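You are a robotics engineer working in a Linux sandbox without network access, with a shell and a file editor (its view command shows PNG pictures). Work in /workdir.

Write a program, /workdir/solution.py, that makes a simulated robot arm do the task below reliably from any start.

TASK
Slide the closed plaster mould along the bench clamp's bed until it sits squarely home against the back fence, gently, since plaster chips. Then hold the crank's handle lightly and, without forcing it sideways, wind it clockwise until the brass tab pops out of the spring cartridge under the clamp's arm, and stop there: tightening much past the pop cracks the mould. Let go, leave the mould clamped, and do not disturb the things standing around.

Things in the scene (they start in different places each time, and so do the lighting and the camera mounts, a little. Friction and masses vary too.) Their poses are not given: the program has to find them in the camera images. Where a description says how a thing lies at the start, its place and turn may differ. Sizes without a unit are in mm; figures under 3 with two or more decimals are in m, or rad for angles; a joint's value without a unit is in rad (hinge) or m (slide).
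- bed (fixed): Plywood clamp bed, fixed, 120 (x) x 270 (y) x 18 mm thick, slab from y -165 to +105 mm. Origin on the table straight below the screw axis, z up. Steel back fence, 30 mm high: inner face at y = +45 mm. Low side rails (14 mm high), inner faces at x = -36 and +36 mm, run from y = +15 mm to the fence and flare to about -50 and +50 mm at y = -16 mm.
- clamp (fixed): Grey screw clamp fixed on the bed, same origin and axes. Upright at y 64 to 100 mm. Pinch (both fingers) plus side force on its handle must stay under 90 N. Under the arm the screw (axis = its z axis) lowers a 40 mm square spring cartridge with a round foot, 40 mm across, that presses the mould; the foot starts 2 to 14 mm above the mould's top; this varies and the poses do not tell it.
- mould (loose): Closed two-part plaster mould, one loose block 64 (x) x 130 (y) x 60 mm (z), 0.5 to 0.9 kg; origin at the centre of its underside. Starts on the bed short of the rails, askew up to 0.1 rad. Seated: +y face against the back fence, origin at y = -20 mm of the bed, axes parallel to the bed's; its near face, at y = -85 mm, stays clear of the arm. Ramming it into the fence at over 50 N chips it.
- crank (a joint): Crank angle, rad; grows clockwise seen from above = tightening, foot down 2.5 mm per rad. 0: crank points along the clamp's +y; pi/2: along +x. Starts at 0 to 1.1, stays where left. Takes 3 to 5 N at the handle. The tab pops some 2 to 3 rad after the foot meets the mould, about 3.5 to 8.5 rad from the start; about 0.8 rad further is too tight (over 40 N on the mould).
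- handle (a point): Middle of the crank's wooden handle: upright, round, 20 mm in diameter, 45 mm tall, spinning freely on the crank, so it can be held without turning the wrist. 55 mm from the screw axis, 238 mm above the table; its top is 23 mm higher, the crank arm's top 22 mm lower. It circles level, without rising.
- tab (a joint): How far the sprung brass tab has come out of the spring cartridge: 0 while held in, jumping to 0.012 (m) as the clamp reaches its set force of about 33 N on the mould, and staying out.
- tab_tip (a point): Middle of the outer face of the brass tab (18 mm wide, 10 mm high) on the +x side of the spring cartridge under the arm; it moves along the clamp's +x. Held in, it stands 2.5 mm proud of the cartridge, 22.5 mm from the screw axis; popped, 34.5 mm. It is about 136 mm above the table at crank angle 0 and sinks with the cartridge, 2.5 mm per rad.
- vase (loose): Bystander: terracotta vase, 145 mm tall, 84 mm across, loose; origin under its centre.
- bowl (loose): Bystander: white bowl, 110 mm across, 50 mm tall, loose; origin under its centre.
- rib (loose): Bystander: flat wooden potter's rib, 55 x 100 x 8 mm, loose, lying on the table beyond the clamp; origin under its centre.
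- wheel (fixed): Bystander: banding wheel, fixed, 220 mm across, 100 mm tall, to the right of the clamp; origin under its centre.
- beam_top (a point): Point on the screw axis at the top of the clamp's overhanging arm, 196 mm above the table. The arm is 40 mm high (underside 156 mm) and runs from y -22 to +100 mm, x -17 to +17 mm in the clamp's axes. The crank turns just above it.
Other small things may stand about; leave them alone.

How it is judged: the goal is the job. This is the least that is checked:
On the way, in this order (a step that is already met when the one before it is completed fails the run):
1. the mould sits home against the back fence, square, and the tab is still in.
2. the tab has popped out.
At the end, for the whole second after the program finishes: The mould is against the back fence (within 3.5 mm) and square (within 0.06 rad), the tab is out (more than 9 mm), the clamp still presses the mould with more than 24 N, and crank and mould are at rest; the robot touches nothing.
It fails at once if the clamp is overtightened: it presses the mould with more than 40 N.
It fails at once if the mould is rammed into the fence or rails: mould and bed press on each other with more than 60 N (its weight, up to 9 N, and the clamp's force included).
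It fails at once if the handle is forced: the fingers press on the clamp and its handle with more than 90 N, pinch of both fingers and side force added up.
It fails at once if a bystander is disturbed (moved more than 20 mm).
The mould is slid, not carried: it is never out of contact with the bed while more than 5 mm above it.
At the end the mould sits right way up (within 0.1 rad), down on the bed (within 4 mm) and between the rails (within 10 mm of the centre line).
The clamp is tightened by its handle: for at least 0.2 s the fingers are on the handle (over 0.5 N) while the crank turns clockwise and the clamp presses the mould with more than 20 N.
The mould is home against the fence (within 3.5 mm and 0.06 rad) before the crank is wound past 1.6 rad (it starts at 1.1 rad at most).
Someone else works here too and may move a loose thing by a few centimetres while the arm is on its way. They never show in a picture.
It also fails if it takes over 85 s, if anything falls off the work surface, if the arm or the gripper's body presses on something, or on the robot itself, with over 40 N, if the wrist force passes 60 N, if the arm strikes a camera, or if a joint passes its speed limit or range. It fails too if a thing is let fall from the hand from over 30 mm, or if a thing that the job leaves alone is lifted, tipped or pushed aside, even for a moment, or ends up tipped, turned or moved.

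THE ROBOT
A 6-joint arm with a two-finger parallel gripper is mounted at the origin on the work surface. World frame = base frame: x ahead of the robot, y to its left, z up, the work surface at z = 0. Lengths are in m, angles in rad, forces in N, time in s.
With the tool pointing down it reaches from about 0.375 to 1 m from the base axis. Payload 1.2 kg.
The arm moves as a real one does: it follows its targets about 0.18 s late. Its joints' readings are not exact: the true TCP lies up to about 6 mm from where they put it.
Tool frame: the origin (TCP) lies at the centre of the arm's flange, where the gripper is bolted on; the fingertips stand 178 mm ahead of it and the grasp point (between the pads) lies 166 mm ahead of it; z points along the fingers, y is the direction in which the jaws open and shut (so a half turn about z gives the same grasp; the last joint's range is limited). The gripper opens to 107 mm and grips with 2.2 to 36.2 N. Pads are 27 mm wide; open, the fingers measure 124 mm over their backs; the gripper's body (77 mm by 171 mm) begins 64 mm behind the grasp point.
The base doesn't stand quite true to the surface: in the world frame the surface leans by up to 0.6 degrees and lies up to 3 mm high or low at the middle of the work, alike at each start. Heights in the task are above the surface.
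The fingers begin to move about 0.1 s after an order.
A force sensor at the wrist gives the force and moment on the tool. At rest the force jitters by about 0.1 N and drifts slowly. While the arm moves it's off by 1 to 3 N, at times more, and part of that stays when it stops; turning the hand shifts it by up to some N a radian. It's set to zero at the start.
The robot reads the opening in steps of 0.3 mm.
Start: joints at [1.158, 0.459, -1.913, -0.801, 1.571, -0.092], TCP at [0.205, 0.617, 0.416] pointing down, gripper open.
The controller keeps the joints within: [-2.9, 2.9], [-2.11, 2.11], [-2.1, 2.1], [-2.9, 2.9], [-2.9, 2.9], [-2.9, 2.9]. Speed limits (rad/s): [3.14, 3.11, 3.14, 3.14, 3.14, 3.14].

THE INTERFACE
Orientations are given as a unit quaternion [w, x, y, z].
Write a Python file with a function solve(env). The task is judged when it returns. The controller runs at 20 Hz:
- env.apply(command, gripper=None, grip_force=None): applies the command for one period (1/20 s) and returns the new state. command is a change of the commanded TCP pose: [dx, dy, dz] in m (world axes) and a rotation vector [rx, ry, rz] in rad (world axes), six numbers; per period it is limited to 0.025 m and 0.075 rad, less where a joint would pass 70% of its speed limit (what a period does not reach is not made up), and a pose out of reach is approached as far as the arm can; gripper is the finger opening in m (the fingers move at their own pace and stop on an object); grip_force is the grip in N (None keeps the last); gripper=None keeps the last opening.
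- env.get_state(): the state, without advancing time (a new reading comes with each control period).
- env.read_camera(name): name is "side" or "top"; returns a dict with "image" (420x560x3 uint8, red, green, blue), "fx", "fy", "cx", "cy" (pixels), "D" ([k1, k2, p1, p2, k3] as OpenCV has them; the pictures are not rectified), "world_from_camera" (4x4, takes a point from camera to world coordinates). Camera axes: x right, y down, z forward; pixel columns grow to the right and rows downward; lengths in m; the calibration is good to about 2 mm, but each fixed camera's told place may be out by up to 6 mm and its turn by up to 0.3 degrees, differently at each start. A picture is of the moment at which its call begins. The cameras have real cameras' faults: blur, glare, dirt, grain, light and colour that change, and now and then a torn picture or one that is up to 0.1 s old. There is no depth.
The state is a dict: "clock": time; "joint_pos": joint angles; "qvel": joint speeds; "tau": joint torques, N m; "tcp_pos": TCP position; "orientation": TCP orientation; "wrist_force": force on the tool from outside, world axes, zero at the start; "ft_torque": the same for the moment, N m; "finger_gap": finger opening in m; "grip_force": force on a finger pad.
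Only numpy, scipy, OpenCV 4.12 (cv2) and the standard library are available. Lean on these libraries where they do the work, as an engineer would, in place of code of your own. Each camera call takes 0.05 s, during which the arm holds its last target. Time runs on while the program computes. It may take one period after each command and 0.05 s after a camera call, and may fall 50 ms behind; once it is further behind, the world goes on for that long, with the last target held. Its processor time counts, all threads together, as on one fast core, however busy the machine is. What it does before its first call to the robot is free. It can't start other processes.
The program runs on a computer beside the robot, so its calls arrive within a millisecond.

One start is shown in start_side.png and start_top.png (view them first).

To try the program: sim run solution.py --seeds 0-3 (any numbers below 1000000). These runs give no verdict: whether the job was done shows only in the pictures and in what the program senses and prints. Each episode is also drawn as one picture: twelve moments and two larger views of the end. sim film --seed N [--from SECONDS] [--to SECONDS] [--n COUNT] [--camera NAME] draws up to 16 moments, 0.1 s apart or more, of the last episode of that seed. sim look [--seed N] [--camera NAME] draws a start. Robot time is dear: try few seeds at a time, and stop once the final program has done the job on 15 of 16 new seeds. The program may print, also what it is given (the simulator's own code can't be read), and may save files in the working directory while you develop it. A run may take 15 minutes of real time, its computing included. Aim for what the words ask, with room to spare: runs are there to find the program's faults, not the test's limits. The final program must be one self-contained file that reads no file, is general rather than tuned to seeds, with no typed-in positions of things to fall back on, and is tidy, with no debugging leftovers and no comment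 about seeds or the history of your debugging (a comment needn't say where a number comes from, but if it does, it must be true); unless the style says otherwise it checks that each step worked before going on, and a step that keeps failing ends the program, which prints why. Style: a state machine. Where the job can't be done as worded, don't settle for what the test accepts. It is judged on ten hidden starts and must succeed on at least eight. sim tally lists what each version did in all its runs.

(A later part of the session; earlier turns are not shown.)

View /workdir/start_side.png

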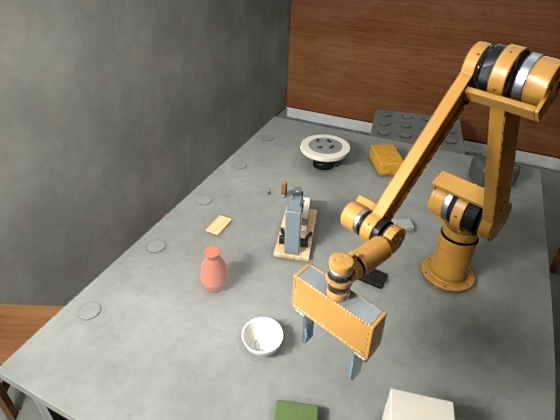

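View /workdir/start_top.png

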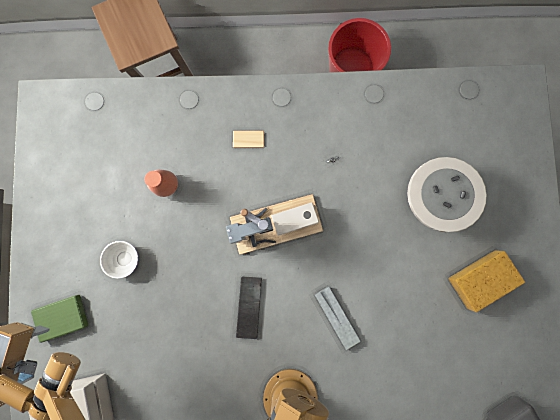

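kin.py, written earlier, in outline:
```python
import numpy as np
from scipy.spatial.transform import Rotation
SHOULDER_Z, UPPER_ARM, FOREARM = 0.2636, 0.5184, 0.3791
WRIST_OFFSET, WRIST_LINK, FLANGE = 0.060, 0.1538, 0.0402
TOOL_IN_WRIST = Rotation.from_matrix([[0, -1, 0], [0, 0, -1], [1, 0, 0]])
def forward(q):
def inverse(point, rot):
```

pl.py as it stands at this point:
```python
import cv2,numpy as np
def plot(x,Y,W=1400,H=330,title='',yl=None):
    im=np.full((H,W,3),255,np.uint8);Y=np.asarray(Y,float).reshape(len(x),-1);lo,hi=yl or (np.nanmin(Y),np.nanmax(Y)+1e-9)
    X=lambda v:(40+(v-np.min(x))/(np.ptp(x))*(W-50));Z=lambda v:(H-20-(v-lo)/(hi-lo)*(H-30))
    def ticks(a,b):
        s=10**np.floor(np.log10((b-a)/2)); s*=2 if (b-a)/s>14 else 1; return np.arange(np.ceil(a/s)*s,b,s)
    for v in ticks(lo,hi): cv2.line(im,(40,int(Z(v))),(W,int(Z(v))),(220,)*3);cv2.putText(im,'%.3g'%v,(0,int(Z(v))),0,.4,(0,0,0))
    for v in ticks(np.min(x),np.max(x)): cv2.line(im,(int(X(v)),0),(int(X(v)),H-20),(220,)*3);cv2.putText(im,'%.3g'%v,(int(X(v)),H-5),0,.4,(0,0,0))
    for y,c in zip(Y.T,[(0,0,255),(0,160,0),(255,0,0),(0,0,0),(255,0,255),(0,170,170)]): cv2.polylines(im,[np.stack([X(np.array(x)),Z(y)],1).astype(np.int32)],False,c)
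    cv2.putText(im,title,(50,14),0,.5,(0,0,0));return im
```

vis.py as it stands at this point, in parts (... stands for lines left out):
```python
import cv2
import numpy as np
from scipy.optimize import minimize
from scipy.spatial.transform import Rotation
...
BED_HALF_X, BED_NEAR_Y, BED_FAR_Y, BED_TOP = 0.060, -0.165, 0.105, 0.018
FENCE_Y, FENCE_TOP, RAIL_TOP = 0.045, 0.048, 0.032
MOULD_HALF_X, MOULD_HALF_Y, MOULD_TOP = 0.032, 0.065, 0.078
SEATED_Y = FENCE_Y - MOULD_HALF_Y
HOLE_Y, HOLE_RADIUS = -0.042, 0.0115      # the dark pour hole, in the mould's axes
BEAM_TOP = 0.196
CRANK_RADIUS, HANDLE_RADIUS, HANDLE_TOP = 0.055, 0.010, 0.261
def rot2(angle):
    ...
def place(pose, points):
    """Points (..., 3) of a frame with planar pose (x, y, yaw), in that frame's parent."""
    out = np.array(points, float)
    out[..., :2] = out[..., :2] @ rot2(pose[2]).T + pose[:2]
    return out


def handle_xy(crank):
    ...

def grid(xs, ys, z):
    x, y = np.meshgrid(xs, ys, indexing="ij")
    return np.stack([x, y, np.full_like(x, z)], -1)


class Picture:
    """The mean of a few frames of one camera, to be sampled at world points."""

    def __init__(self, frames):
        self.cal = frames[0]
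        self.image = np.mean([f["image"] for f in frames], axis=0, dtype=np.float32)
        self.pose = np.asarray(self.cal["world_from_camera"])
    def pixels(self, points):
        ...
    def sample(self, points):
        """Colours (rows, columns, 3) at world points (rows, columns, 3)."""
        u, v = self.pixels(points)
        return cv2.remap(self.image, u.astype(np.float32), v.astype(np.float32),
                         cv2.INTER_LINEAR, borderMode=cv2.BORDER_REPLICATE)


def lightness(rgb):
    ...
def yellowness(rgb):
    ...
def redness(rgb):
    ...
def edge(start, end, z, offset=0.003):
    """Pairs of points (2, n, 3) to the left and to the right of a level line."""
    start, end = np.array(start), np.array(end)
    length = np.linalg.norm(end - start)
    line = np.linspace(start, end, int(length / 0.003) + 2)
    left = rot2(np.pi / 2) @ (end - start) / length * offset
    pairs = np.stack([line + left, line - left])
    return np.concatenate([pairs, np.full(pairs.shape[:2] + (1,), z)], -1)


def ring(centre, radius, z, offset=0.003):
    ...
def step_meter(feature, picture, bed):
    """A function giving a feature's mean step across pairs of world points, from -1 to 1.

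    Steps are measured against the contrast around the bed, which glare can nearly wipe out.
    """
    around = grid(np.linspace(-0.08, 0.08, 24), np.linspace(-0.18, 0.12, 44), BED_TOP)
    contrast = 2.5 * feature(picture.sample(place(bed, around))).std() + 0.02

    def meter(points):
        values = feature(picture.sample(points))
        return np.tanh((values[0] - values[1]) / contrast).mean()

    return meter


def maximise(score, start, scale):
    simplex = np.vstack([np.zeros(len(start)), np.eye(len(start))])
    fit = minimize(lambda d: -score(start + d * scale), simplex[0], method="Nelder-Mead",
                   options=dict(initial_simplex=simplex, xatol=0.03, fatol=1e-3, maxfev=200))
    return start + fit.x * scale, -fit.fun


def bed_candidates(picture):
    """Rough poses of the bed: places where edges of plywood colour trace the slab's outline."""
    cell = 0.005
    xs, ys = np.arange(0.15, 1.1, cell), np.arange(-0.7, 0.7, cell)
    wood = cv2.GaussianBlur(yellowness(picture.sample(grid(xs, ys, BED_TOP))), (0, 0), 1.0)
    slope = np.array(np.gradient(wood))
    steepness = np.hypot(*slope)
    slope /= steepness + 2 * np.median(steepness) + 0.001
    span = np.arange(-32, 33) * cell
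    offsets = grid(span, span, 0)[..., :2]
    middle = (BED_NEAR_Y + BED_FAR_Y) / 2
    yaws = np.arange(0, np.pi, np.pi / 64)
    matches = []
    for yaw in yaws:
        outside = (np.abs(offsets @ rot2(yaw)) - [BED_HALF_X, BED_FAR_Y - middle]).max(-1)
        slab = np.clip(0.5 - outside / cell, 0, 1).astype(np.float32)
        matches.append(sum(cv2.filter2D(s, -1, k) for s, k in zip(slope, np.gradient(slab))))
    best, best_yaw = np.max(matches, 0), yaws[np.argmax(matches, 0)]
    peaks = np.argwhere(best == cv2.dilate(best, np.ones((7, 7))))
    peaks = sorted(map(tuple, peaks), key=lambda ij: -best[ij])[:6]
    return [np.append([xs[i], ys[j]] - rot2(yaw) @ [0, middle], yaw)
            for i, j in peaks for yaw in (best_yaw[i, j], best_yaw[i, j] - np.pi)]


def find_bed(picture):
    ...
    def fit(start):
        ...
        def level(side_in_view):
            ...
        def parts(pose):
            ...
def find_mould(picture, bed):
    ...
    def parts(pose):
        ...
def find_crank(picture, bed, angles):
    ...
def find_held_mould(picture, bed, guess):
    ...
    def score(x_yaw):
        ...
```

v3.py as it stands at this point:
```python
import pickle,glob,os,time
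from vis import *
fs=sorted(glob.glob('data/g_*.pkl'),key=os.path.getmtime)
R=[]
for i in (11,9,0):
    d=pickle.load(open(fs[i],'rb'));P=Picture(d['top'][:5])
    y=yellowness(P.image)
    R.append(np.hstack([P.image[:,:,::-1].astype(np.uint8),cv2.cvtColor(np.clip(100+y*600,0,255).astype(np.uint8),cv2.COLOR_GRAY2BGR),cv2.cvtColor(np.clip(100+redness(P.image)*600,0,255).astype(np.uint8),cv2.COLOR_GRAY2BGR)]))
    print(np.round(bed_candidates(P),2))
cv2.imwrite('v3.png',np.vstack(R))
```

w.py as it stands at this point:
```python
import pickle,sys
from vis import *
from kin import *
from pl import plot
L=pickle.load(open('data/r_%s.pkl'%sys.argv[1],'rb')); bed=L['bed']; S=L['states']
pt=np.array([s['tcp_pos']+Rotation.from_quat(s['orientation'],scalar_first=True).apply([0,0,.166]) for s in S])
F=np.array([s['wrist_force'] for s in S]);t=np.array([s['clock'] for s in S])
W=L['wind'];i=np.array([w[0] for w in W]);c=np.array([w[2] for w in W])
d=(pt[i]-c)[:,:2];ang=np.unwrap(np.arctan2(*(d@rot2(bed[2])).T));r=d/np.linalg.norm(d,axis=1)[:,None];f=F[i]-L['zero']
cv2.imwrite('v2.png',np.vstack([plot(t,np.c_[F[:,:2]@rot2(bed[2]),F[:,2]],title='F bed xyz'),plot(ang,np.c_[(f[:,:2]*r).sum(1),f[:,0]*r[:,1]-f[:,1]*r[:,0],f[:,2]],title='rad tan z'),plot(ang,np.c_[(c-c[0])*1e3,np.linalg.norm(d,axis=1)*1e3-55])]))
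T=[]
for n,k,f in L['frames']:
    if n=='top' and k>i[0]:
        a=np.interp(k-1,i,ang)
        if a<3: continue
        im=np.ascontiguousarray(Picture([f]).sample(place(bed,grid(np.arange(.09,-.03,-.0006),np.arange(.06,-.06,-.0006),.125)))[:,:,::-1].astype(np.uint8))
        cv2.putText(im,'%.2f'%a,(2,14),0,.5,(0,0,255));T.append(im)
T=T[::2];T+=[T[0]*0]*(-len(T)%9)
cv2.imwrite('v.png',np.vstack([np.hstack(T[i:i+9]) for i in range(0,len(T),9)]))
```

```bash
cd /workdir; cat > solution.py <<'E'
"""Seat a plaster mould in a bench clamp and wind the clamp until its tab pops.

The top camera finds the bed, the mould and the crank. The arm grips the mould, centres it and
slides it between the rails, then presses it home with its fingertips. It winds the crank until
it feels the foot land on the mould. From where the pop is due it goes on in short steps, letting
go after each to uncover the tab for the camera. `Job` holds the state machine.
"""
from collections import Counter

import cv2
import numpy as np
from scipy.interpolate import PchipInterpolator
from scipy.optimize import minimize
from scipy.spatial.transform import Rotation

cv2.setNumThreads(1)

# The clamp and the mould (m, rad), in the bed's axes unless noted.
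BED_HALF_X, BED_NEAR_Y, BED_FAR_Y, BED_TOP = 0.060, -0.165, 0.105, 0.018
FENCE_Y, RAIL_TOP = 0.045, 0.032
MOULD_HALF_X, MOULD_HALF_Y, MOULD_TOP = 0.032, 0.065, 0.078
SEATED_Y = FENCE_Y - MOULD_HALF_Y
HOLE_Y, HOLE_RADIUS = -0.038, 0.0115      # the dark pour hole, in the mould's axes
BEAM_HALF_X, BEAM_TOP = 0.017, 0.196
CRANK_RADIUS, CRANK_HALF_WIDTH, CRANK_TOP, HUB_RADIUS = 0.055, 0.009, 0.216, 0.013
HANDLE_RADIUS, HANDLE_TOP = 0.010, 0.261
TAB_TOP, SCREW_LEAD = 0.141, 0.0025       # at crank angle 0; per rad
LATEST_LANDING = 0.014 / SCREW_LEAD       # most winding before the foot meets the mould
EARLIEST_POP, LATEST_POP = 2.0, 3.0       # winding after the foot has met the mould

# The robot. The link lengths were fitted to its reported joint angles and tool poses.
DT = 0.05
SHOULDER_Z, UPPER_ARM, FOREARM = 0.2636, 0.5184, 0.3791
WRIST_OFFSET, WRIST_LINK, FLANGE = 0.060, 0.1538, 0.0402
TOOL_IN_WRIST = Rotation.from_matrix([[0, -1, 0], [0, 0, -1], [1, 0, 0]])
JOINT_LIMITS = np.array([2.9, 2.11, 2.1, 2.9, 2.9, 2.9])
GRASP_AHEAD, TIP_AHEAD, PAD_HALF_WIDTH, WIDE_OPEN = 0.166, 0.012, 0.0135, 0.107

# How the job is done.
TRANSIT_Z = 0.33
MOULD_GRIP_Y, MOULD_GRIP_Z, MOULD_GRIP_FORCE = -0.045, 0.056, 20.0
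HOVER = np.array([0, -0.040, 0.055])      # from the grip on the mould to where it can be seen
SLIDE_SHORT = 0.006                       # left for the fingertips to press
PRESS_Z, PRESS_FORCE = 0.050, 10.0
HANDLE_GRIP_Z, HANDLE_GRIP_FORCE, HANDLE_OPENING = 0.249, 9.0, 0.055
HANDLE_TAIL, HANDLE_TILT = 2.15, 0.72     # the hand leans left and towards the robot's base
WIND_SPEED, WIND_STEP = 0.5, 0.28
TAB_OUT = 0.4                             # gain in yellowness, as a share of the plywood's
MIN_TAB_POINTS = 10
TIME_LIMIT, MAX_FAULTS = 80.0, 3


class Fault(Exception):
    """A step did not work; it may be tried again."""


class Abort(Exception):
    """The job cannot safely go on."""


# ------------------------------------------------------------------------------------ geometry

def rot2(angle):
    c, s = np.cos(angle), np.sin(angle)
    return np.array([[c, -s], [s, c]])


def place(pose, points):
    """Points (..., 3) of a frame with planar pose (x, y, yaw), in that frame's parent."""
    out = np.array(points, float)
    out[..., :2] = out[..., :2] @ rot2(pose[2]).T + pose[:2]
    return out


def local(pose, point):
    """The (x, y) of a point in the frame with the given planar pose."""
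    return (point[:2] - pose[:2]) @ rot2(pose[2])


def handle_xy(crank):
    return CRANK_RADIUS * np.array([np.sin(crank), np.cos(crank)])


def grid(xs, ys, z):
    x, y = np.meshgrid(xs, ys, indexing="ij")
    return np.stack([x, y, np.full_like(x, z)], -1)


def edge(start, end, z, offset=0.003):
    """Pairs of points (2, n, 3) to the left and to the right of a level line."""
    start, end = np.array(start), np.array(end)
    length = np.linalg.norm(end - start)
    line = np.linspace(start, end, int(length / 0.003) + 2)
    left = rot2(np.pi / 2) @ (end - start) / length * offset
    pairs = np.stack([line + left, line - left])
    return np.concatenate([pairs, np.full(pairs.shape[:2] + (1,), z)], -1)


def ring(centre, radius, z, offset=0.003):
    """Pairs of points (2, n, 3) outside and inside a level circle."""
    a = np.linspace(0, 2 * np.pi, 24, endpoint=False)
    unit = np.stack([np.cos(a), np.sin(a)], -1)
    pairs = np.stack([unit * (radius + offset), unit * (radius - offset)]) + centre
    return np.concatenate([pairs, np.full(pairs.shape[:2] + (1,), z)], -1)


# -------------------------------------------------------------------------------------- vision

class Picture:
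    """The mean of a few frames of one camera, to be sampled at world points."""

    def __init__(self, frames):
        self.cal = frames[0]
        self.image = np.mean([f["image"] for f in frames], axis=0, dtype=np.float32)
        self.pose = np.asarray(self.cal["world_from_camera"])

    def pixels(self, points):
        cal = self.cal
        p = (points - self.pose[:3, 3]) @ self.pose[:3, :3]
        x, y = p[..., 0] / p[..., 2], p[..., 1] / p[..., 2]
        k1, k2, p1, p2, k3 = cal["D"]
        r2 = x * x + y * y
        radial = 1 + r2 * (k1 + r2 * (k2 + r2 * k3))
        u = x * radial + 2 * p1 * x * y + p2 * (r2 + 2 * x * x)
        v = y * radial + 2 * p2 * x * y + p1 * (r2 + 2 * y * y)
        return cal["fx"] * u + cal["cx"], cal["fy"] * v + cal["cy"]

    def sample(self, points):
        """Colours (rows, columns, 3) at world points (rows, columns, 3)."""
        u, v = self.pixels(points)
        return cv2.remap(self.image, u.astype(np.float32), v.astype(np.float32),
                         cv2.INTER_LINEAR, borderMode=cv2.BORDER_REPLICATE)


def lightness(rgb):
    return np.log(rgb.mean(-1) + 20)


def yellowness(rgb):
    return np.log((rgb[..., 0] + rgb[..., 1]) / 2 + 20) - np.log(rgb[..., 2] + 20)


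def redness(rgb):
    return np.log(rgb[..., 0] + 20) - np.log(rgb[..., 1] + 20)


def step_meter(feature, picture, bed):
    """A function giving a feature's mean step across pairs of world points, from -1 to 1.

    Steps are measured against the contrast around the bed, which glare can nearly wipe out.
    """
    around = grid(np.linspace(-0.08, 0.08, 24), np.linspace(-0.18, 0.12, 44), BED_TOP)
    contrast = 2.5 * feature(picture.sample(place(bed, around))).std() + 0.02

    def meter(points):
        values = feature(picture.sample(points))
        return np.tanh((values[0] - values[1]) / contrast).mean()

    return meter


def maximise(score, start, scale):
    simplex = np.vstack([np.zeros(len(start)), np.eye(len(start))])
    fit = minimize(lambda d: -score(start + d * scale), simplex[0], method="Nelder-Mead",
                   options=dict(initial_simplex=simplex, xatol=0.03, fatol=1e-3, maxfev=200))
    return start + fit.x * scale


def bed_candidates(picture):
    """Rough poses of the bed: places where edges of plywood colour trace the slab's outline."""
    cell = 0.005
    xs, ys = np.arange(0.15, 1.1, cell), np.arange(-0.7, 0.7, cell)
    wood = cv2.GaussianBlur(yellowness(picture.sample(grid(xs, ys, BED_TOP))), (0, 0), 1.0)
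    slope = np.array(np.gradient(wood))
    steepness = np.hypot(*slope)
    slope /= steepness + 2 * np.median(steepness) + 0.001
    span = np.arange(-32, 33) * cell
    offsets = grid(span, span, 0)[..., :2]
    middle = (BED_NEAR_Y + BED_FAR_Y) / 2
    yaws = np.arange(0, np.pi, np.pi / 64)
    matches = []
    for yaw in yaws:
        outside = (np.abs(offsets @ rot2(yaw)) - [BED_HALF_X, BED_FAR_Y - middle]).max(-1)
        slab = np.clip(0.5 - outside / cell, 0, 1).astype(np.float32)
        matches.append(sum(cv2.filter2D(s, -1, k) for s, k in zip(slope, np.gradient(slab))))
    best, best_yaw = np.max(matches, 0), yaws[np.argmax(matches, 0)]
    peaks = np.argwhere(best == cv2.dilate(best, np.ones((7, 7))))
    peaks = sorted(map(tuple, peaks), key=lambda ij: -best[ij])[:6]
    return [np.append([xs[i], ys[j]] - rot2(yaw) @ [0, middle], yaw)
            for i, j in peaks for yaw in (best_yaw[i, j], best_yaw[i, j] - np.pi)]


def fit_bed(picture, start):
    """The pose near `start` that best fits the slab's outline and the dark rails and fence."""
    w, near, far = BED_HALF_X, BED_NEAR_Y, BED_FAR_Y
    eye = local(start, picture.pose[:3, 3])

    def level(side_in_view):
        return 0.0 if side_in_view else BED_TOP

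    outline = np.concatenate([
        edge((w, near), (w, far), level(eye[0] > w)),
        edge((-w, far), (-w, near), level(eye[0] < -w)),
        edge((w, far), (0.028, far), level(eye[1] > far)),
        edge((-0.028, far), (-w, far), level(eye[1] > far)),
        edge((-w, near), (-0.03, near), level(eye[1] < near)),
        edge((0.03, near), (w, near), level(eye[1] < near))], 1)
    bars = [((0.040, 0.043), (0.040, 0.016), RAIL_TOP, 0.008),
            ((0.041, 0.013), (0.052, -0.012), RAIL_TOP, 0.008),
            ((0.034, 0.051), (0.047, 0.051), BED_TOP + 0.030, 0.011)]
    steel = []
    for a, b, z, reach in bars:
        for mirror in ((1, 1), (-1, 1)):
            sides = edge(np.multiply(a, mirror), np.multiply(b, mirror), z, reach)
            steel += [np.stack([side, sides.mean(0)]) for side in sides]
    steel = np.concatenate(steel, 1)
    wood, light = step_meter(yellowness, picture, start), step_meter(lightness, picture, start)

    def fits(pose):
        return wood(place(pose, outline)), light(place(pose, steel))

    pose = maximise(lambda p: np.dot(fits(p), (1, 0.5)), start, np.array([0.003, 0.004, 0.03]))
    return pose, fits(pose)


def find_bed(picture):
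    rough, _ = max((fit_bed(picture, c) for c in bed_candidates(picture)),
                   key=lambda fit: min(fit[1]) + 0.3 * fit[1][1])
    pose, fits = max((fit_bed(picture, rough + [0, 0, turn]) for turn in (-0.05, 0, 0.05)),
                     key=lambda fit: np.dot(fit[1], (1, 0.5)))
    if fits[0] < 0.08 or fits[1] < 0.12:
        raise Fault("the clamp's bed is not to be seen")
    return pose


def mould_sides(from_y, to_y):
    """Pairs of points outside and inside the long edges of the mould's top."""
    return np.concatenate([edge((MOULD_HALF_X, to_y), (MOULD_HALF_X, from_y), MOULD_TOP),
                           edge((-MOULD_HALF_X, from_y), (-MOULD_HALF_X, to_y), MOULD_TOP)], 1)


def find_mould(picture, bed):
    """Pose of the mould in the bed's axes, from its pour hole and its long sides."""
    cell, half = 0.002, 10
    xs, ys = np.arange(-0.075, 0.075, cell), np.arange(-0.21, -0.025, cell)
    top = lightness(picture.sample(place(bed, grid(xs, ys, MOULD_TOP))))
    span = np.arange(-half, half + 1) * cell
    spot = (np.linalg.norm(grid(span, span, 0), axis=-1) > HOLE_RADIUS).astype(np.float32)
    _, likeness, _, (j, i) = cv2.minMaxLoc(cv2.matchTemplate(top, spot, cv2.TM_CCOEFF_NORMED))
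    if likeness < 0.55:
        raise Fault("the mould is not to be seen on the bed")
    centre = np.array([xs[i + half], ys[j + half]])
    hole = ring((0, HOLE_Y), HOLE_RADIUS, MOULD_TOP)
    sides = mould_sides(-MOULD_HALF_Y, min(MOULD_HALF_Y, HOLE_Y - centre[1] - 0.015))
    wood, light = step_meter(yellowness, picture, bed), step_meter(lightness, picture, bed)

    def score(pose):
        return wood(place(bed, place(pose, sides))) + light(place(bed, place(pose, hole)))

    starts = [np.append(centre - rot2(a) @ [0, HOLE_Y], a) for a in np.arange(-0.6, 0.61, 0.04)]
    return maximise(score, max(starts, key=score), np.array([0.002, 0.002, 0.03]))


def held_mould_x(picture, bed, y):
    """How far off the centre line the gripped mould lies, from its sides beyond the hand."""
    sides = mould_sides(-0.020, 0.055)
    wood = step_meter(yellowness, picture, bed)
    xs = np.arange(-0.022, 0.022, 0.0005)
    scores = [wood(place(bed, sides + [x, y, 0])) for x in xs]
    if max(scores) < 0.08:
        raise Fault("the gripped mould is not to be seen")
    return xs[np.argmax(scores)]


def find_crank(picture, bed, lowest, highest):
    """The crank angle, within the given range, at which the handle's reddish top shows."""
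    angles = np.arange(lowest, highest, 0.01)
    discs = np.stack([ring(handle_xy(a), 0.005, HANDLE_TOP - 0.004, 0.002).reshape(-1, 3)
                      for a in angles])
    red = redness(picture.sample(place(bed, discs))).mean(1)
    red -= np.median(red)
    if red.max() < 0.015:
        raise Fault("the crank's handle is not to be seen")
    near_peak = np.abs(angles - angles[red.argmax()]) < 0.3
    return np.average(angles, weights=np.maximum(red - red.max() / 2, 0) * near_peak)


def tab_points(crank):
    """Points on the part of the tab's top that is there only once it has popped."""
    return grid(np.linspace(0.026, 0.0335, 6), np.linspace(-0.0075, 0.0075, 9),
                TAB_TOP - SCREW_LEAD * crank)


def in_view(points, picture, bed, crank, margin=0.001):
    """Which points (in the bed's axes) neither the clamp's arm nor the crank hides."""
    eye = np.append(local(bed, picture.pose[:3, 3]), picture.pose[2, 3])
    handle = handle_xy(crank)

    def sight(z):
        return (points + (eye - points) * (z - points[..., 2:]) / (eye[2] - points[..., 2:]))[..., :2]

    def clear(z, centre, radius):
        return np.linalg.norm(sight(z) - centre, axis=-1) > radius + margin

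    seen = (sight(BEAM_TOP)[..., 0] > BEAM_HALF_X + margin) & clear(CRANK_TOP, 0, HUB_RADIUS)
    for z in (CRANK_TOP - 0.010, CRANK_TOP):
        along = np.clip(sight(z) @ handle / CRANK_RADIUS ** 2, 0, 1)
        seen &= clear(z, along[..., None] * handle, CRANK_HALF_WIDTH)
    for z in np.linspace(CRANK_TOP, HANDLE_TOP, 4):
        seen &= clear(z, handle, HANDLE_RADIUS)
    return seen


def brassiness(picture, bed, points):
    """Yellowness at points, on a scale from the seated mould's (0) to the plywood's (1)."""
    def measure(where):
        return yellowness(picture.sample(place(bed, where)))

    plaster = np.median(measure(grid(np.linspace(-0.026, 0.026, 12),
                                     np.linspace(-0.08, -0.035, 10), MOULD_TOP)))
    wood = np.percentile(measure(grid(np.array([-0.054, -0.05, -0.046, 0.046, 0.05, 0.054]),
                                      np.linspace(-0.15, -0.03, 24), BED_TOP)), 75)
    return (measure(points) - plaster) / max(wood - plaster, 0.05)


class TabWatch:
    """Tells whether the tab is out, by comparison with a picture taken before winding."""

    def __init__(self, picture, bed, crank):
        self.before, self.bed, self.first_crank = picture, bed, crank

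    def usable(self, crank):
        points = tab_points(crank)
        return (in_view(points, self.before, self.bed, crank)
                & in_view(points, self.before, self.bed, self.first_crank))

    def can_see(self, crank):
        return self.usable(crank).sum() >= MIN_TAB_POINTS

    def gain(self, picture, crank):
        points = tab_points(crank)
        change = brassiness(picture, self.bed, points) - brassiness(self.before, self.bed, points)
        return change[self.usable(crank)].mean()


# --------------------------------------------------------------------------------------- touch

def find_landing(angles, efforts):
    """The crank angle at which the foot met the mould, or None if it has not yet.

    The preloaded spring makes the effort at the handle jump and then climb. An offset of the
    force sensor shows as a sine of the crank angle, which is fitted along with that.
    """
    angles, efforts = np.array(angles), np.array(efforts)
    if len(angles) < 20:
        return None
    free = np.stack([np.ones_like(angles), np.sin(angles), np.cos(angles)], 1)
    past = angles[:, None] - angles[(angles > angles[0] + 0.25) & (angles < angles[-1] - 0.5)]
    if past.size == 0:
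        return None
    loads = (past >= 0) * (0.7 + 0.3 * past)      # the usual rise in N, one column per landing
    basis = np.linalg.qr(free)[0]
    loads -= basis @ (basis.T @ loads)
    size = np.linalg.norm(loads, axis=0)
    best = np.argmax(efforts @ loads / size)
    share = efforts @ loads[:, best] / size[best] ** 2
    return angles[0] - past[0, best] if share > 0.55 and share * size[best] > 1.0 else None


def beyond(value, band):
    return np.sign(value) * np.maximum(np.abs(value) - band, 0)


# ----------------------------------------------------------------------------------------- arm

def tool_rotation(heading, tilt, half_turn=False):
    """Jaws level, the hand leaning by `tilt` from the vertical towards `heading`."""
    return Rotation.from_euler("ZYZ", [heading, np.pi + tilt, 0 if half_turn else np.pi])


def forward(q):
    """Grasp point and tool rotation at joint angles q."""
    pitch = np.cumsum([q[1], -q[2], q[3]])
    links = np.array([UPPER_ARM, FOREARM, WRIST_LINK])
    wrist = Rotation.from_euler("z", q[0]).apply(
        [links @ np.sin(pitch), WRIST_OFFSET, SHOULDER_Z + links @ np.cos(pitch)])
    rot = (Rotation.from_euler("ZYZ", [q[0], pitch[2], q[4]])
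           * Rotation.from_euler("y", -q[5]) * TOOL_IN_WRIST)
    return wrist + rot.apply([0, 0, FLANGE + GRASP_AHEAD]), rot


def inverse(point, rot):
    """Joint angles for a grasp point and tool rotation, the wrist folded under the forearm.

    With the wrist as it starts, the elbow's limit keeps the hand from reaching down within
    about 0.6 m of the base.
    """
    x, y, z = point - rot.apply([0, 0, FLANGE + GRASP_AHEAD])
    base = np.arctan2(y, x) - np.arcsin(WRIST_OFFSET / np.hypot(x, y))
    hand = Rotation.from_euler("z", -base) * rot
    axis = hand.apply([0, 0, 1])
    bend, pitch = -np.arccos(-axis[1]), np.arctan2(axis[2], -axis[0]) % (2 * np.pi)
    spin = Rotation.from_euler("YZ", [pitch, bend]).inv() * hand * TOOL_IN_WRIST.inv()
    out = np.sqrt(x * x + y * y - WRIST_OFFSET ** 2) - WRIST_LINK * np.sin(pitch)
    up = z - SHOULDER_Z - WRIST_LINK * np.cos(pitch)
    cosine = (out ** 2 + up ** 2 - UPPER_ARM ** 2 - FOREARM ** 2) / (2 * UPPER_ARM * FOREARM)
    elbow = np.arccos(np.clip(cosine, -1, 1))
    shoulder = np.arctan2(out, up) - np.arctan2(FOREARM * np.sin(elbow),
                                                UPPER_ARM + FOREARM * np.cos(elbow))
    return np.array([base, shoulder, -elbow, pitch - shoulder - elbow, bend, -spin.as_rotvec()[1]])


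def reachable(point, rot):
    q = inverse(point, rot)
    return np.all(np.abs(q) < JOINT_LIMITS - 0.03) and q[2] < -0.3


def transit_above(point):
    """Joint angles that hold the hand above a point, higher than anything on the table."""
    bearing = np.arctan2(point[1], point[0])
    rot = Rotation.from_euler("ZY", [bearing, -0.55]) * tool_rotation(np.pi / 2, 0)
    return inverse(np.append(point[:2], TRANSIT_Z), rot)


class Arm:
    """Moves the grasp point, keeping track of the pose last commanded."""

    def __init__(self, env):
        self.env, self.state, self.zero = env, env.get_state(), np.zeros(3)
        self.target, self.rot = self.pose()

    def pose(self):
        rot = Rotation.from_quat(self.state["orientation"], scalar_first=True)
        return self.state["tcp_pos"] + rot.apply([0, 0, GRASP_AHEAD]), rot

    def force(self):
        return self.state["wrist_force"] - self.zero

    def step(self, target=None, rot=None, **fingers):
        target = self.target if target is None else target
        rot = self.rot if rot is None else rot
        ahead = [0, 0, GRASP_AHEAD]
        shift = target - rot.apply(ahead) - self.target + self.rot.apply(ahead)
        command = np.append(shift, (rot * self.rot.inv()).as_rotvec())
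        self.state = self.env.apply(command, **fingers)
        self.target, self.rot = target, rot

    def wait(self, seconds, **fingers):
        for _ in range(round(seconds / DT)):
            self.step(**fingers)

    def tare(self):
        readings = []
        for _ in range(4):
            self.step()
            readings.append(self.state["wrist_force"])
        self.zero = np.mean(readings, 0)

    def set_fingers(self, opening, **force):
        """Drive the fingers until they stop; returns the gap."""
        self.wait(0.25, gripper=opening, **force)
        for _ in range(30):
            gap = self.state["finger_gap"]
            self.wait(2 * DT)
            if abs(self.state["finger_gap"] - gap) < 0.0005:
                break
        return self.state["finger_gap"]

    def follow(self, poses, force_limit):
        """Run through poses, one per period; on a bump, go back a little."""
        start_force, passed = self.state["wrist_force"], [(self.target, self.rot)]
        for pose in poses:
            self.step(*pose)
            passed.append(pose)
            if np.linalg.norm(self.state["wrist_force"] - start_force) > force_limit:
                for earlier in passed[:-12:-1]:
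                    self.step(*earlier)
                raise Fault("the hand bumped into something")

    def move(self, target, rot=None, speed=0.15, force_limit=12.0):
        """Go in a straight line, easing in and out."""
        start, start_rot = self.target, self.rot
        turn = np.zeros(3) if rot is None else (rot * start_rot.inv()).as_rotvec()
        seconds = max(np.linalg.norm(target - start) / speed, np.linalg.norm(turn) / 0.4, 0.2)
        shares = (1 - np.cos(np.linspace(0, np.pi, int(seconds / DT) + 2)[1:])) / 2
        self.follow(((start + (target - start) * s, Rotation.from_rotvec(turn * s) * start_rot)
                     for s in np.append(shares, np.ones(4))), force_limit)

    def move_joints(self, waypoints):
        """Go along a smooth path through joint waypoints."""
        ways = np.array([self.state["joint_pos"], *waypoints])
        knots = np.append(0, np.cumsum(np.linalg.norm(np.diff(ways, axis=0), axis=1) + 1e-6))
        path = PchipInterpolator(knots, ways)
        marks = np.linspace(0, knots[-1], 50)
        poses = [forward(q) for q in path(marks)]
        spans = [max(np.linalg.norm(b[0] - a[0]) / 0.35, (b[1] * a[1].inv()).magnitude() / 1.2,
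                     marks[1] / 2.0) for a, b in zip(poses, poses[1:])]
        times = np.append(0, np.cumsum(spans))
        ticks = np.pad(np.linspace(0, times[-1], int(times[-1] / DT) + 2), (7, 14), "edge")
        eased = np.convolve(ticks, np.ones(8) / 8, "valid")
        self.follow(map(forward, path(np.interp(eased, times, marks))), 25.0)
        if np.abs(self.state["joint_pos"] - ways[-1]).max() > 0.05:
            self.target, self.rot = self.pose()
            raise Fault("the arm did not follow its path")

    def wrist_fold(self):
        """Waypoints that take the wrist, high up, through its singular pose; none if done."""
        base, *_, bend, _ = self.state["joint_pos"]
        if bend < 0:
            return []
        return [[base - 0.3, 0.4, -1.5, 1.2, 0.2, -0.9], [base - 0.4, 0.4, -1.5, 1.2, -0.2, -0.9]]


# ------------------------------------------------------------------------------- state machine

class Job:
    """Each state is a method that returns the next state, or None when the job is done."""

    def __init__(self, env):
        self.env, self.arm = env, Arm(env)
        self.bed = self.mould = self.crank = self.tab = self.landing = None
        self.shift = np.zeros(3)      # where the arm meets a thing, less where the camera has it
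        self.tilt = 0.0               # of the hand, away from the clamp, while at the mould
        self.pressed = False
        self.angles, self.efforts = [], []

    def run(self):
        recovery = {self.grip_mould: self.leave_mould, self.slide_mould: self.leave_mould,
                    self.press_home: self.leave_mould, self.grip_handle: self.let_go,
                    self.wind: self.let_go}
        state, faults, visits = self.survey, Counter(), Counter()
        while state is not None:
            name = state.__name__
            visits[name] += 1
            if self.arm.state["clock"] > TIME_LIMIT and state not in (self.let_go, self.check_tab):
                raise Abort(f"out of time before {name}")
            if name in ("grip_mould", "press_home") and visits[name] > MAX_FAULTS:
                raise Abort("the mould will not go home")
            try:
                state = state()
            except Fault as fault:
                faults[name] += 1
                if faults[name] >= MAX_FAULTS:
                    raise Abort(f"{name} keeps failing: {fault}") from fault
                self.report(f"{name}: {fault}")
                state = recovery.get(state, state)

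    def report(self, text):
        print(f"[{self.arm.state['clock']:4.1f} s] {text}")

    def look(self, frames=6):
        return Picture([self.env.read_camera("top") for _ in range(frames)])

    def aim(self, point):
        """Where to send the grasp point for a point in the bed's axes."""
        return place(self.bed, point + self.shift)

    def along_bed(self, vector):
        return Rotation.from_euler("z", self.bed[2]).apply(vector)

    def bed_force(self):
        return Rotation.from_euler("z", -self.bed[2]).apply(self.arm.force())

    def mould_pose(self, mould, offset=np.zeros(3)):
        """The hand's pose for gripping the mould, or at an offset from that grip."""
        point = self.aim(place(mould, offset + [0, MOULD_GRIP_Y, MOULD_GRIP_Z]))
        return point, tool_rotation(self.bed[2] + mould[2] - np.pi / 2, self.tilt, half_turn=True)

    def choose_tilt(self):
        """Lean the hand as far from the clamp as the arm's reach allows."""
        for self.tilt in np.arange(0.52, 0.05, -0.06):
            if all(reachable(*self.mould_pose(m, offset)) for offset in (np.zeros(3), HOVER)
                   for m in (self.mould, self.mould * [0, 1, 0])):
                return
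        raise Abort("the mould is out of reach")

    def handle_pose(self, crank):
        heading = np.arctan2(self.bed[1], self.bed[0]) + HANDLE_TAIL
        point = self.aim(np.append(handle_xy(crank), HANDLE_GRIP_Z))
        return point, tool_rotation(heading, HANDLE_TILT)

    def standoff_pose(self, crank):
        """Drawn back from the handle, far enough to leave the clamp in the camera's view."""
        point, rot = self.handle_pose(crank)
        back = -rot.apply([0, 0, 1])[:2] / np.sin(HANDLE_TILT)
        distance = 0.125 - (point - self.aim(np.zeros(3)))[:2] @ back
        return point + np.append(back * distance, 0.025), rot

    def felt_crank(self):
        """The crank angle that the hand on the handle has reached."""
        x, y = local(self.bed, self.arm.pose()[0]) - self.shift[:2]
        return self.crank + (np.arctan2(x, y) - self.crank + np.pi) % (2 * np.pi) - np.pi

    def next_stop(self):
        """The crank angle at which to look next: a step on, but where the tab can be seen."""
        stop = max(self.crank, self.landing + EARLIEST_POP) + WIND_STEP
        last = self.landing + LATEST_POP + 0.1
        options = np.append(np.arange(stop, self.crank + 0.1, -0.02), np.arange(stop, last, 0.02))
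        return min(next(filter(self.tab.can_see, options), last), last)

    def survey(self):
        picture = self.look(10)
        self.bed = find_bed(picture)
        self.mould = find_mould(picture, self.bed)
        self.crank = find_crank(picture, self.bed, -0.5, 1.6)
        self.report(f"bed at {self.bed.round(3)}, crank at {self.crank:.2f} rad")
        return self.approach_mould

    def approach_mould(self):
        self.choose_tilt()
        hover = self.mould_pose(self.mould, HOVER)
        self.arm.move_joints(self.arm.wrist_fold() + [transit_above(hover[0]), inverse(*hover)])
        return self.inspect_mould

    def inspect_mould(self):
        self.mould = x, y, yaw = find_mould(self.look(), self.bed)
        self.report(f"mould at {self.mould.round(4)} on the bed")
        between_rails = abs(x) < 0.009 and y > SEATED_Y - 0.018
        if between_rails and self.pressed and y > SEATED_Y - 0.005 and abs(yaw) < 0.07:
            return self.approach_crank
        self.pressed = False
        return self.press_home if between_rails else self.grip_mould

    def grip_mould(self):
        arm = self.arm
        self.choose_tilt()
        hover = self.mould_pose(self.mould, HOVER)
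        if np.linalg.norm(hover[0] - arm.target) > 0.008:
            arm.move(*hover)
            return self.inspect_mould
        arm.move(*self.mould_pose(self.mould), speed=0.06, force_limit=8.0)
        arm.tare()
        gap = arm.set_fingers(0.04, grip_force=MOULD_GRIP_FORCE)
        if abs(gap - 2 * MOULD_HALF_X) > 0.005:
            raise Fault(f"the fingers closed to {gap * 1000:.0f} mm, not on the mould's sides")
        return self.slide_mould

    def slide_mould(self):
        arm, square = self.arm, self.mould * [0, 1, 0]
        arm.move(*self.mould_pose(square), speed=0.02)
        self.shift[0] -= held_mould_x(self.look(), self.bed, square[1])
        arm.move(*self.mould_pose(square), speed=0.02)
        to_go = SEATED_Y - SLIDE_SHORT - square[1]
        for _ in range(round(12 / DT)):
            force = self.bed_force()
            if force[1] < -PRESS_FORCE:
                raise Fault(f"the mould caught {to_go * 1000:.0f} mm early")
            if to_go <= 0:
                break
            speed = (0.025 if to_go > 0.040 else 0.015) * np.clip(1.8 + force[1] / 6, 0.3, 1)
            give = 0.0004 * beyond(force, 1.0)
            arm.step(arm.target + self.along_bed([give[0], speed, give[2]]) * DT)
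            to_go -= speed * DT
        arm.wait(0.2)
        self.mould = np.array([0, SEATED_Y - SLIDE_SHORT - to_go, 0])
        return self.leave_mould

    def leave_mould(self):
        arm = self.arm
        if arm.state["finger_gap"] < HANDLE_RADIUS:
            arm.move(arm.target + self.along_bed([0, -0.008, 0]), speed=0.04, force_limit=30.0)
            arm.step(gripper=WIDE_OPEN)
        else:
            arm.set_fingers(WIDE_OPEN)
        arm.move(*self.mould_pose(self.mould, HOVER), speed=0.1, force_limit=20.0)
        return self.inspect_mould

    def press_home(self):
        """Push the middle of the near face, so that the mould squares itself on the fence."""
        arm = self.arm
        lead = TIP_AHEAD * np.sin(self.tilt) + PAD_HALF_WIDTH * np.cos(self.tilt)
        behind = np.array([0, self.mould[1] - MOULD_HALF_Y - lead - 0.016, PRESS_Z])
        arm.step(gripper=0.0, grip_force=MOULD_GRIP_FORCE)
        arm.move(self.aim(behind + [0, 0, HOVER[2]]), self.mould_pose(np.zeros(3))[1])
        arm.move(self.aim(behind), speed=0.07, force_limit=8.0)
        arm.tare()
        travel = 0.0
        while self.bed_force()[1] > -PRESS_FORCE:
            if travel > SEATED_Y - self.mould[1] + 0.036:
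                raise Fault("the fence was not felt")
            advance = (0.010 if self.bed_force()[1] > -5 else 0.004) * DT
            arm.step(arm.target + self.along_bed([0, advance, 0]))
            travel += advance
        arm.wait(0.4)
        tips = local(self.bed, arm.pose()[0])[1] + lead
        self.shift[1] = np.clip(tips - (SEATED_Y - MOULD_HALF_Y), -0.015, 0.015)
        self.pressed = True
        self.mould = np.array([0, SEATED_Y, 0])
        self.report(f"mould pressed home with {-self.bed_force()[1]:.0f} N")
        return self.leave_mould

    def approach_crank(self):
        arm = self.arm
        point, rot = self.standoff_pose(self.crank)
        arm.step(gripper=HANDLE_OPENING)
        arm.move_joints([transit_above(self.mould_pose(self.mould, HOVER)[0]),
                         transit_above(point), inverse(point, rot)])
        return self.study_tab

    def study_tab(self):
        picture = self.look(10)
        self.crank = find_crank(picture, self.bed, -0.5, 1.6)
        self.tab = TabWatch(picture, self.bed, self.crank)
        return self.grip_handle

    def grip_handle(self):
        arm = self.arm
        arm.move(*self.handle_pose(self.crank), speed=0.13, force_limit=9.0)
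        arm.tare()
        for _ in range(round(0.9 / DT)):
            self.shift[:2] += 0.0004 * beyond(self.bed_force()[:2], 2.0) * DT
            arm.step(*self.handle_pose(self.crank), gripper=0.0, grip_force=HANDLE_GRIP_FORCE)
        if abs(arm.state["finger_gap"] - 2 * HANDLE_RADIUS) > 0.004:
            raise Fault("the fingers missed the handle")
        return self.wind

    def wind(self):
        """Circle with the handle, moving the circle so as to keep the side force small."""
        arm, lead, start = self.arm, self.crank, self.crank
        stop = np.inf if self.landing is None else self.next_stop()
        resting = 0
        while resting < 6:
            advance = min(WIND_SPEED * DT, max(stop - lead, 0))
            lead += advance
            resting = 0 if advance > 1e-6 else resting + 1
            arm.step(*self.handle_pose(lead))
            self.crank, force = self.felt_crank(), self.bed_force()
            if np.linalg.norm(force) > 20:
                raise Fault("the handle resists")
            if arm.state["finger_gap"] < 2 * HANDLE_RADIUS - 0.005:
                raise Fault("the handle slipped from the fingers")
            outward = handle_xy(self.crank) / CRANK_RADIUS
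            self.shift[:2] += 0.0005 * beyond(force[:2] @ outward, 1.0) * outward * DT
            self.shift[2] += 0.0003 * beyond(force[2], 1.5) * DT
            if self.landing is None and self.crank > start + 0.1:
                self.angles.append(self.crank)
                self.efforts.append(force[:2] @ rot2(np.pi / 2) @ outward)
                landing = find_landing(self.angles, self.efforts)
                if landing is not None and self.crank > landing + 1.5:
                    self.landing = landing
                    stop = self.next_stop()
                    self.report(f"the foot met the mould at {landing:.2f} rad")
                elif self.crank > self.tab.first_crank + LATEST_LANDING + EARLIEST_POP:
                    raise Abort("the foot was never felt to meet the mould")
        return self.let_go

    def let_go(self):
        self.arm.wait(0.4, gripper=HANDLE_OPENING)
        self.arm.move(*self.standoff_pose(self.crank), force_limit=20.0)
        return self.check_tab

    def check_tab(self):
        picture = self.look(10)
        crank = find_crank(picture, self.bed, self.crank - 0.8, self.crank + 0.8)
        if abs(crank - self.crank) > 0.2:
            self.crank = crank
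        if self.landing is None:
            return self.grip_handle
        wound = self.crank - self.landing
        gain = self.tab.gain(picture, crank) if self.tab.usable(crank).sum() >= 4 else np.nan
        self.report(f"crank at {crank:.2f} rad, {wound:.2f} past the landing: tab {gain:.2f}")
        if gain > TAB_OUT:
            self.report("done: the tab is out and the mould is clamped")
            return None
        if wound > LATEST_POP:
            raise Abort("the tab must be out by now but was not seen; more could crack the mould")
        return self.grip_handle


def solve(env):
    job = Job(env)
    try:
        job.run()
    except Abort as reason:
        job.report(f"stopped: {reason}")
        job.arm.set_fingers(WIDE_OPEN)
E
cat > t2.py <<'E'
import pickle,glob,os,time
from solution import *
import kin
print((tool_rotation(.3,.5)*kin.tool_rotation(.3,.5).inv()).magnitude(),(tool_rotation(.3,.5,True)*kin.tool_rotation(.3,.5,True).inv()).magnitude())
for f in sorted(glob.glob('data/g_*.pkl')):
    d=pickle.load(open(f,'rb'))
    for fr in (d['top'],d['top'][:2],d['top'][4:]):
        P=Picture(fr);bed=find_bed(P);print(f[7:12],bed.round(4),np.round(fit_bed(P,bed)[1],2),find_mould(P,bed).round(4),round(find_crank(P,bed,-.5,1.6),2))
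E
python3 t2.py
cat > t3.py <<'E'
import pickle,glob,os,time
from solution import *
from pl import plot
I=[]
for h in '4d313 8becd 59bdb 8f74e 8cf2f'.split():
    L=pickle.load(open('data/r_%s.pkl'%h,'rb'));S=L['states'];bed=L['bed']
    pt=np.array([s['tcp_pos']+Rotation.from_quat(s['orientation'],scalar_first=True).apply([0,0,.166]) for s in S]);F=np.array([s['wrist_force'] for s in S])
    W=L['wind'];i=np.array([w[0] for w in W]);c=np.array([w[2] for w in W])
    d=(pt[i]-c)[:,:2];ang=np.unwrap(np.arctan2(*(d@rot2(bed[2])).T));r=d/np.linalg.norm(d,axis=1)[:,None];f=F[i]-L['zero']
    eff=np.array([a[:2]@rot2(np.pi/2)@b for a,b in zip(f,r)]);k=ang>ang[0]+.1
    A,Ef=ang[k],eff[k]
    print(h,Ef[:20].mean().round(2),[(round(float(A[n]),1),None if (l:=find_landing(A[:n],Ef[:n])) is None else round(float(l),2)) for n in range(20,len(A),10)][:22])
    fr=[(k,f) for n,k,f in L['frames'] if n=='top'];bed=find_bed(Picture([f for k,f in fr[:6]]));print(bed)
    pre=[f for k,f in fr if k<=i[0]];print(find_mould(Picture(pre[-12:-6]),bed))
    T=TabWatch(Picture(pre[-12:-6]),bed,ang[0]);o=[]
    for k,f in fr:
        if k>i[0]:
            a=np.interp(k-1,i,ang);u=T.usable(a).sum();o.append((a,T.gain(Picture([f]),a) if u>3 else 0,u/54))
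    o=np.array(o);I.append(plot(o[:,0],o[:,1:],title=h,H=240,yl=(-.5,2.5)))
cv2.imwrite('v.png',np.vstack(I))
E
python3 t3.py
```

View /workdir/v.png

```text
3.141592653589793 3.141592653589793
05a31 [0.5921 0.2294 0.3553] [0.45 0.21] [ 0.0004 -0.0936  0.0113] 0.33
05a31 [0.592  0.2295 0.3561] [0.45 0.21] [ 0.0005 -0.0938  0.0098] 0.33
05a31 [0.592  0.2296 0.3582] [0.45 0.21] [ 0.0003 -0.0939  0.0049] 0.33
4d313 [ 0.5746  0.1063 -0.3316] [0.46 0.63] [-0.0032 -0.086  -0.0653] 0.45
4d313 [ 0.5746  0.1064 -0.3316] [0.46 0.65] [-0.0031 -0.0862 -0.0672] 0.45
4d313 [ 0.5751  0.107  -0.3336] [0.44 0.63] [-0.0032 -0.0868 -0.0643] 0.45
5415b [ 0.5622  0.0329 -0.1023] [0.51 0.51] [ 0.0007 -0.093   0.081 ] -0.05
5415b [ 0.5624  0.0331 -0.1041] [0.48 0.51] [ 0.0006 -0.0931  0.0817] -0.06
5415b [ 0.5621  0.0328 -0.1044] [0.51 0.51] [ 0.001  -0.0927  0.0841] -0.05
59bdb [ 0.4516  0.1426 -0.3833] [0.19 0.44] [ 0.0075 -0.081   0.0045] 0.71
59bdb [ 0.4517  0.1425 -0.3743] [0.27 0.43] [ 0.0067 -0.0809  0.0006] 0.71
59bdb [ 0.453   0.1415 -0.339 ] [0.14 0.48] [ 0.0021 -0.0808 -0.0387] 0.73
8becd [ 0.5491 -0.0118 -0.3902] [0.43 0.35] [-0.0006 -0.0785 -0.0887] 0.91
8becd [ 0.549  -0.0118 -0.3897] [0.43 0.35] [-0.0006 -0.0784 -0.0881] 0.91
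8becd [ 0.5491 -0.0117 -0.39  ] [0.43 0.35] [-0.0006 -0.0786 -0.0906] 0.92
8cf2f [ 0.5385 -0.0895  0.2255] [0.23 0.58] [-0.0037 -0.0853 -0.1003] 0.02
8cf2f [ 0.5386 -0.0892  0.2293] [0.22 0.6 ] [-0.0043 -0.0855 -0.1037] 0.01
8cf2f [ 0.5387 -0.0898  0.2225] [0.22 0.57] [-0.0036 -0.085  -0.0978] 0.01
8f74e [0.4544 0.0914 0.2323] [0.46 0.67] [-0.0054 -0.0873 -0.053 ] 0.2
8f74e [0.4544 0.0917 0.2317] [0.45 0.68] [-0.0055 -0.0877 -0.0506] 0.2
8f74e [0.4544 0.0915 0.2334] [0.45 0.67] [-0.0054 -0.0874 -0.0564] 0.2
a390e [0.4588 0.0348 0.0697] [0.51 0.53] [ 0.0025 -0.093  -0.0059] 0.45
a390e [0.4588 0.0349 0.071 ] [0.51 0.53] [ 0.0023 -0.0931 -0.0057] 0.46
a390e [0.4588 0.0348 0.0676] [0.51 0.53] [ 0.0027 -0.0931 -0.0045] 0.45
a4186 [ 0.5283  0.0578 -0.175 ] [0.48 0.59] [-0.0054 -0.0785 -0.0573] 0.47
a4186 [ 0.5284  0.0579 -0.176 ] [0.48 0.59] [-0.0054 -0.0786 -0.0578] 0.47
a4186 [ 0.5283  0.0579 -0.1754] [0.48 0.59] [-0.0054 -0.0786 -0.0579] 0.47
b6f69 [ 0.5558 -0.0228 -0.2849] [0.46 0.41] [-0.0017 -0.0784 -0.0198] 0.61
b6f69 [ 0.5558 -0.0228 -0.285 ] [0.46 0.41] [-0.0018 -0.0786 -0.0211] 0.61
b6f69 [ 0.5559 -0.0227 -0.285 ] [0.46 0.41] [-0.0018 -0.0786 -0.0208] 0.61
bd12b [ 0.5569  0.1574 -0.3361] [0.48 0.52] [ 0.0039 -0.0852 -0.0031] 0.47
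bd12b [ 0.5569  0.1574 -0.3376] [0.47 0.53] [ 0.0041 -0.0852 -0.0026] 0.46
bd12b [ 0.5569  0.1576 -0.3373] [0.49 0.53] [ 0.004  -0.0855 -0.0064] 0.47
d6b1c [ 0.4644  0.1898 -0.2194] [0.51 0.55] [ 0.0035 -0.0859 -0.0445] 0.25
d6b1c [ 0.4644  0.1899 -0.2189] [0.51 0.55] [ 0.0034 -0.0858 -0.0429] 0.25
d6b1c [ 0.4644  0.1899 -0.2189] [0.51 0.55] [ 0.0034 -0.0858 -0.0431] 0.25
4d313 3.37 [(1.1, None), (1.4, None), (1.7, None), (2.0, None), (2.3, None), (2.6, None), (2.9, None), (3.2, None), (3.5, 1.01), (3.8, 3.12), (4.1, 3.14), (4.4, 3.14), (4.7, 3.14), (5.0, 3.14), (5.3, 3.14), (5.6, 3.14), (5.9, 3.14), (6.2, 3.14), (6.5, 3.14), (6.8, 3.14), (7.1, 3.14), (7.4, 3.14)]
[ 0.57402054  0.10412657 -0.33022406]
[ 0.004663   -0.02059833  0.03524832]
8becd 2.93 [(1.6, None), (1.9, None), (2.2, None), (2.5, None), (2.8, None), (3.1, None), (3.4, None), (3.7, None), (4.0, None), (4.3, None), (4.6, None), (4.9, None), (5.2, None), (5.5, None), (5.8, 5.27), (6.1, 5.44), (6.4, 5.44), (6.7, 5.44), (7.0, 5.44), (7.3, 5.44), (7.6, 5.44), (7.9, 5.44)]
[ 0.54901632 -0.01180074 -0.39076147]
[ 0.00016805 -0.0199694   0.02629856]
59bdb 3.01 [(1.5, None), (1.8, None), (2.1, None), (2.4, None), (2.7, None), (3.0, None), (3.3, None), (3.6, None), (3.8, None), (4.1, None), (4.5, None), (4.7, None), (5.1, 4.47), (5.4, 4.6), (5.6, 4.6), (6.0, 4.6), (6.3, 4.6), (6.5, 4.6), (6.8, 4.6), (7.1, 4.6), (7.4, 4.6), (7.7, 4.6)]
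[ 0.45161856  0.14278547 -0.38146656]
[ 0.00039137 -0.01725435 -0.01502341]
8f74e 3.0 [(0.9, None), (1.2, None), (1.5, None), (1.8, None), (2.1, None), (2.4, None), (2.7, None), (3.0, None), (3.3, None), (3.6, None), (3.9, None), (4.2, None), (4.5, None), (4.8, None), (5.1, 2.21), (5.4, 4.86), (5.7, 4.9), (6.0, 4.9), (6.3, 4.9), (6.6, 4.9), (6.9, 4.9), (7.2, 4.9)]
[0.45437142 0.09161664 0.23173411]
[ 0.00097129 -0.02072682 -0.01073201]
8cf2f 3.1 [(0.8, None), (1.1, None), (1.4, None), (1.7, None), (2.0, None), (2.3, None), (2.6, None), (2.9, None), (3.2, 2.58), (3.5, 2.69), (3.8, 2.69), (4.1, 2.69), (4.4, 2.69), (4.7, 2.69), (5.0, 2.69), (5.3, 2.69), (5.5, 2.69), (5.8, 2.69), (6.1, 2.69), (6.4, 2.69), (6.7, 2.69), (7.0, 2.69)]
[ 0.53864027 -0.08959857  0.22591399]
[ 0.00063555 -0.03865431  0.03008006]
```

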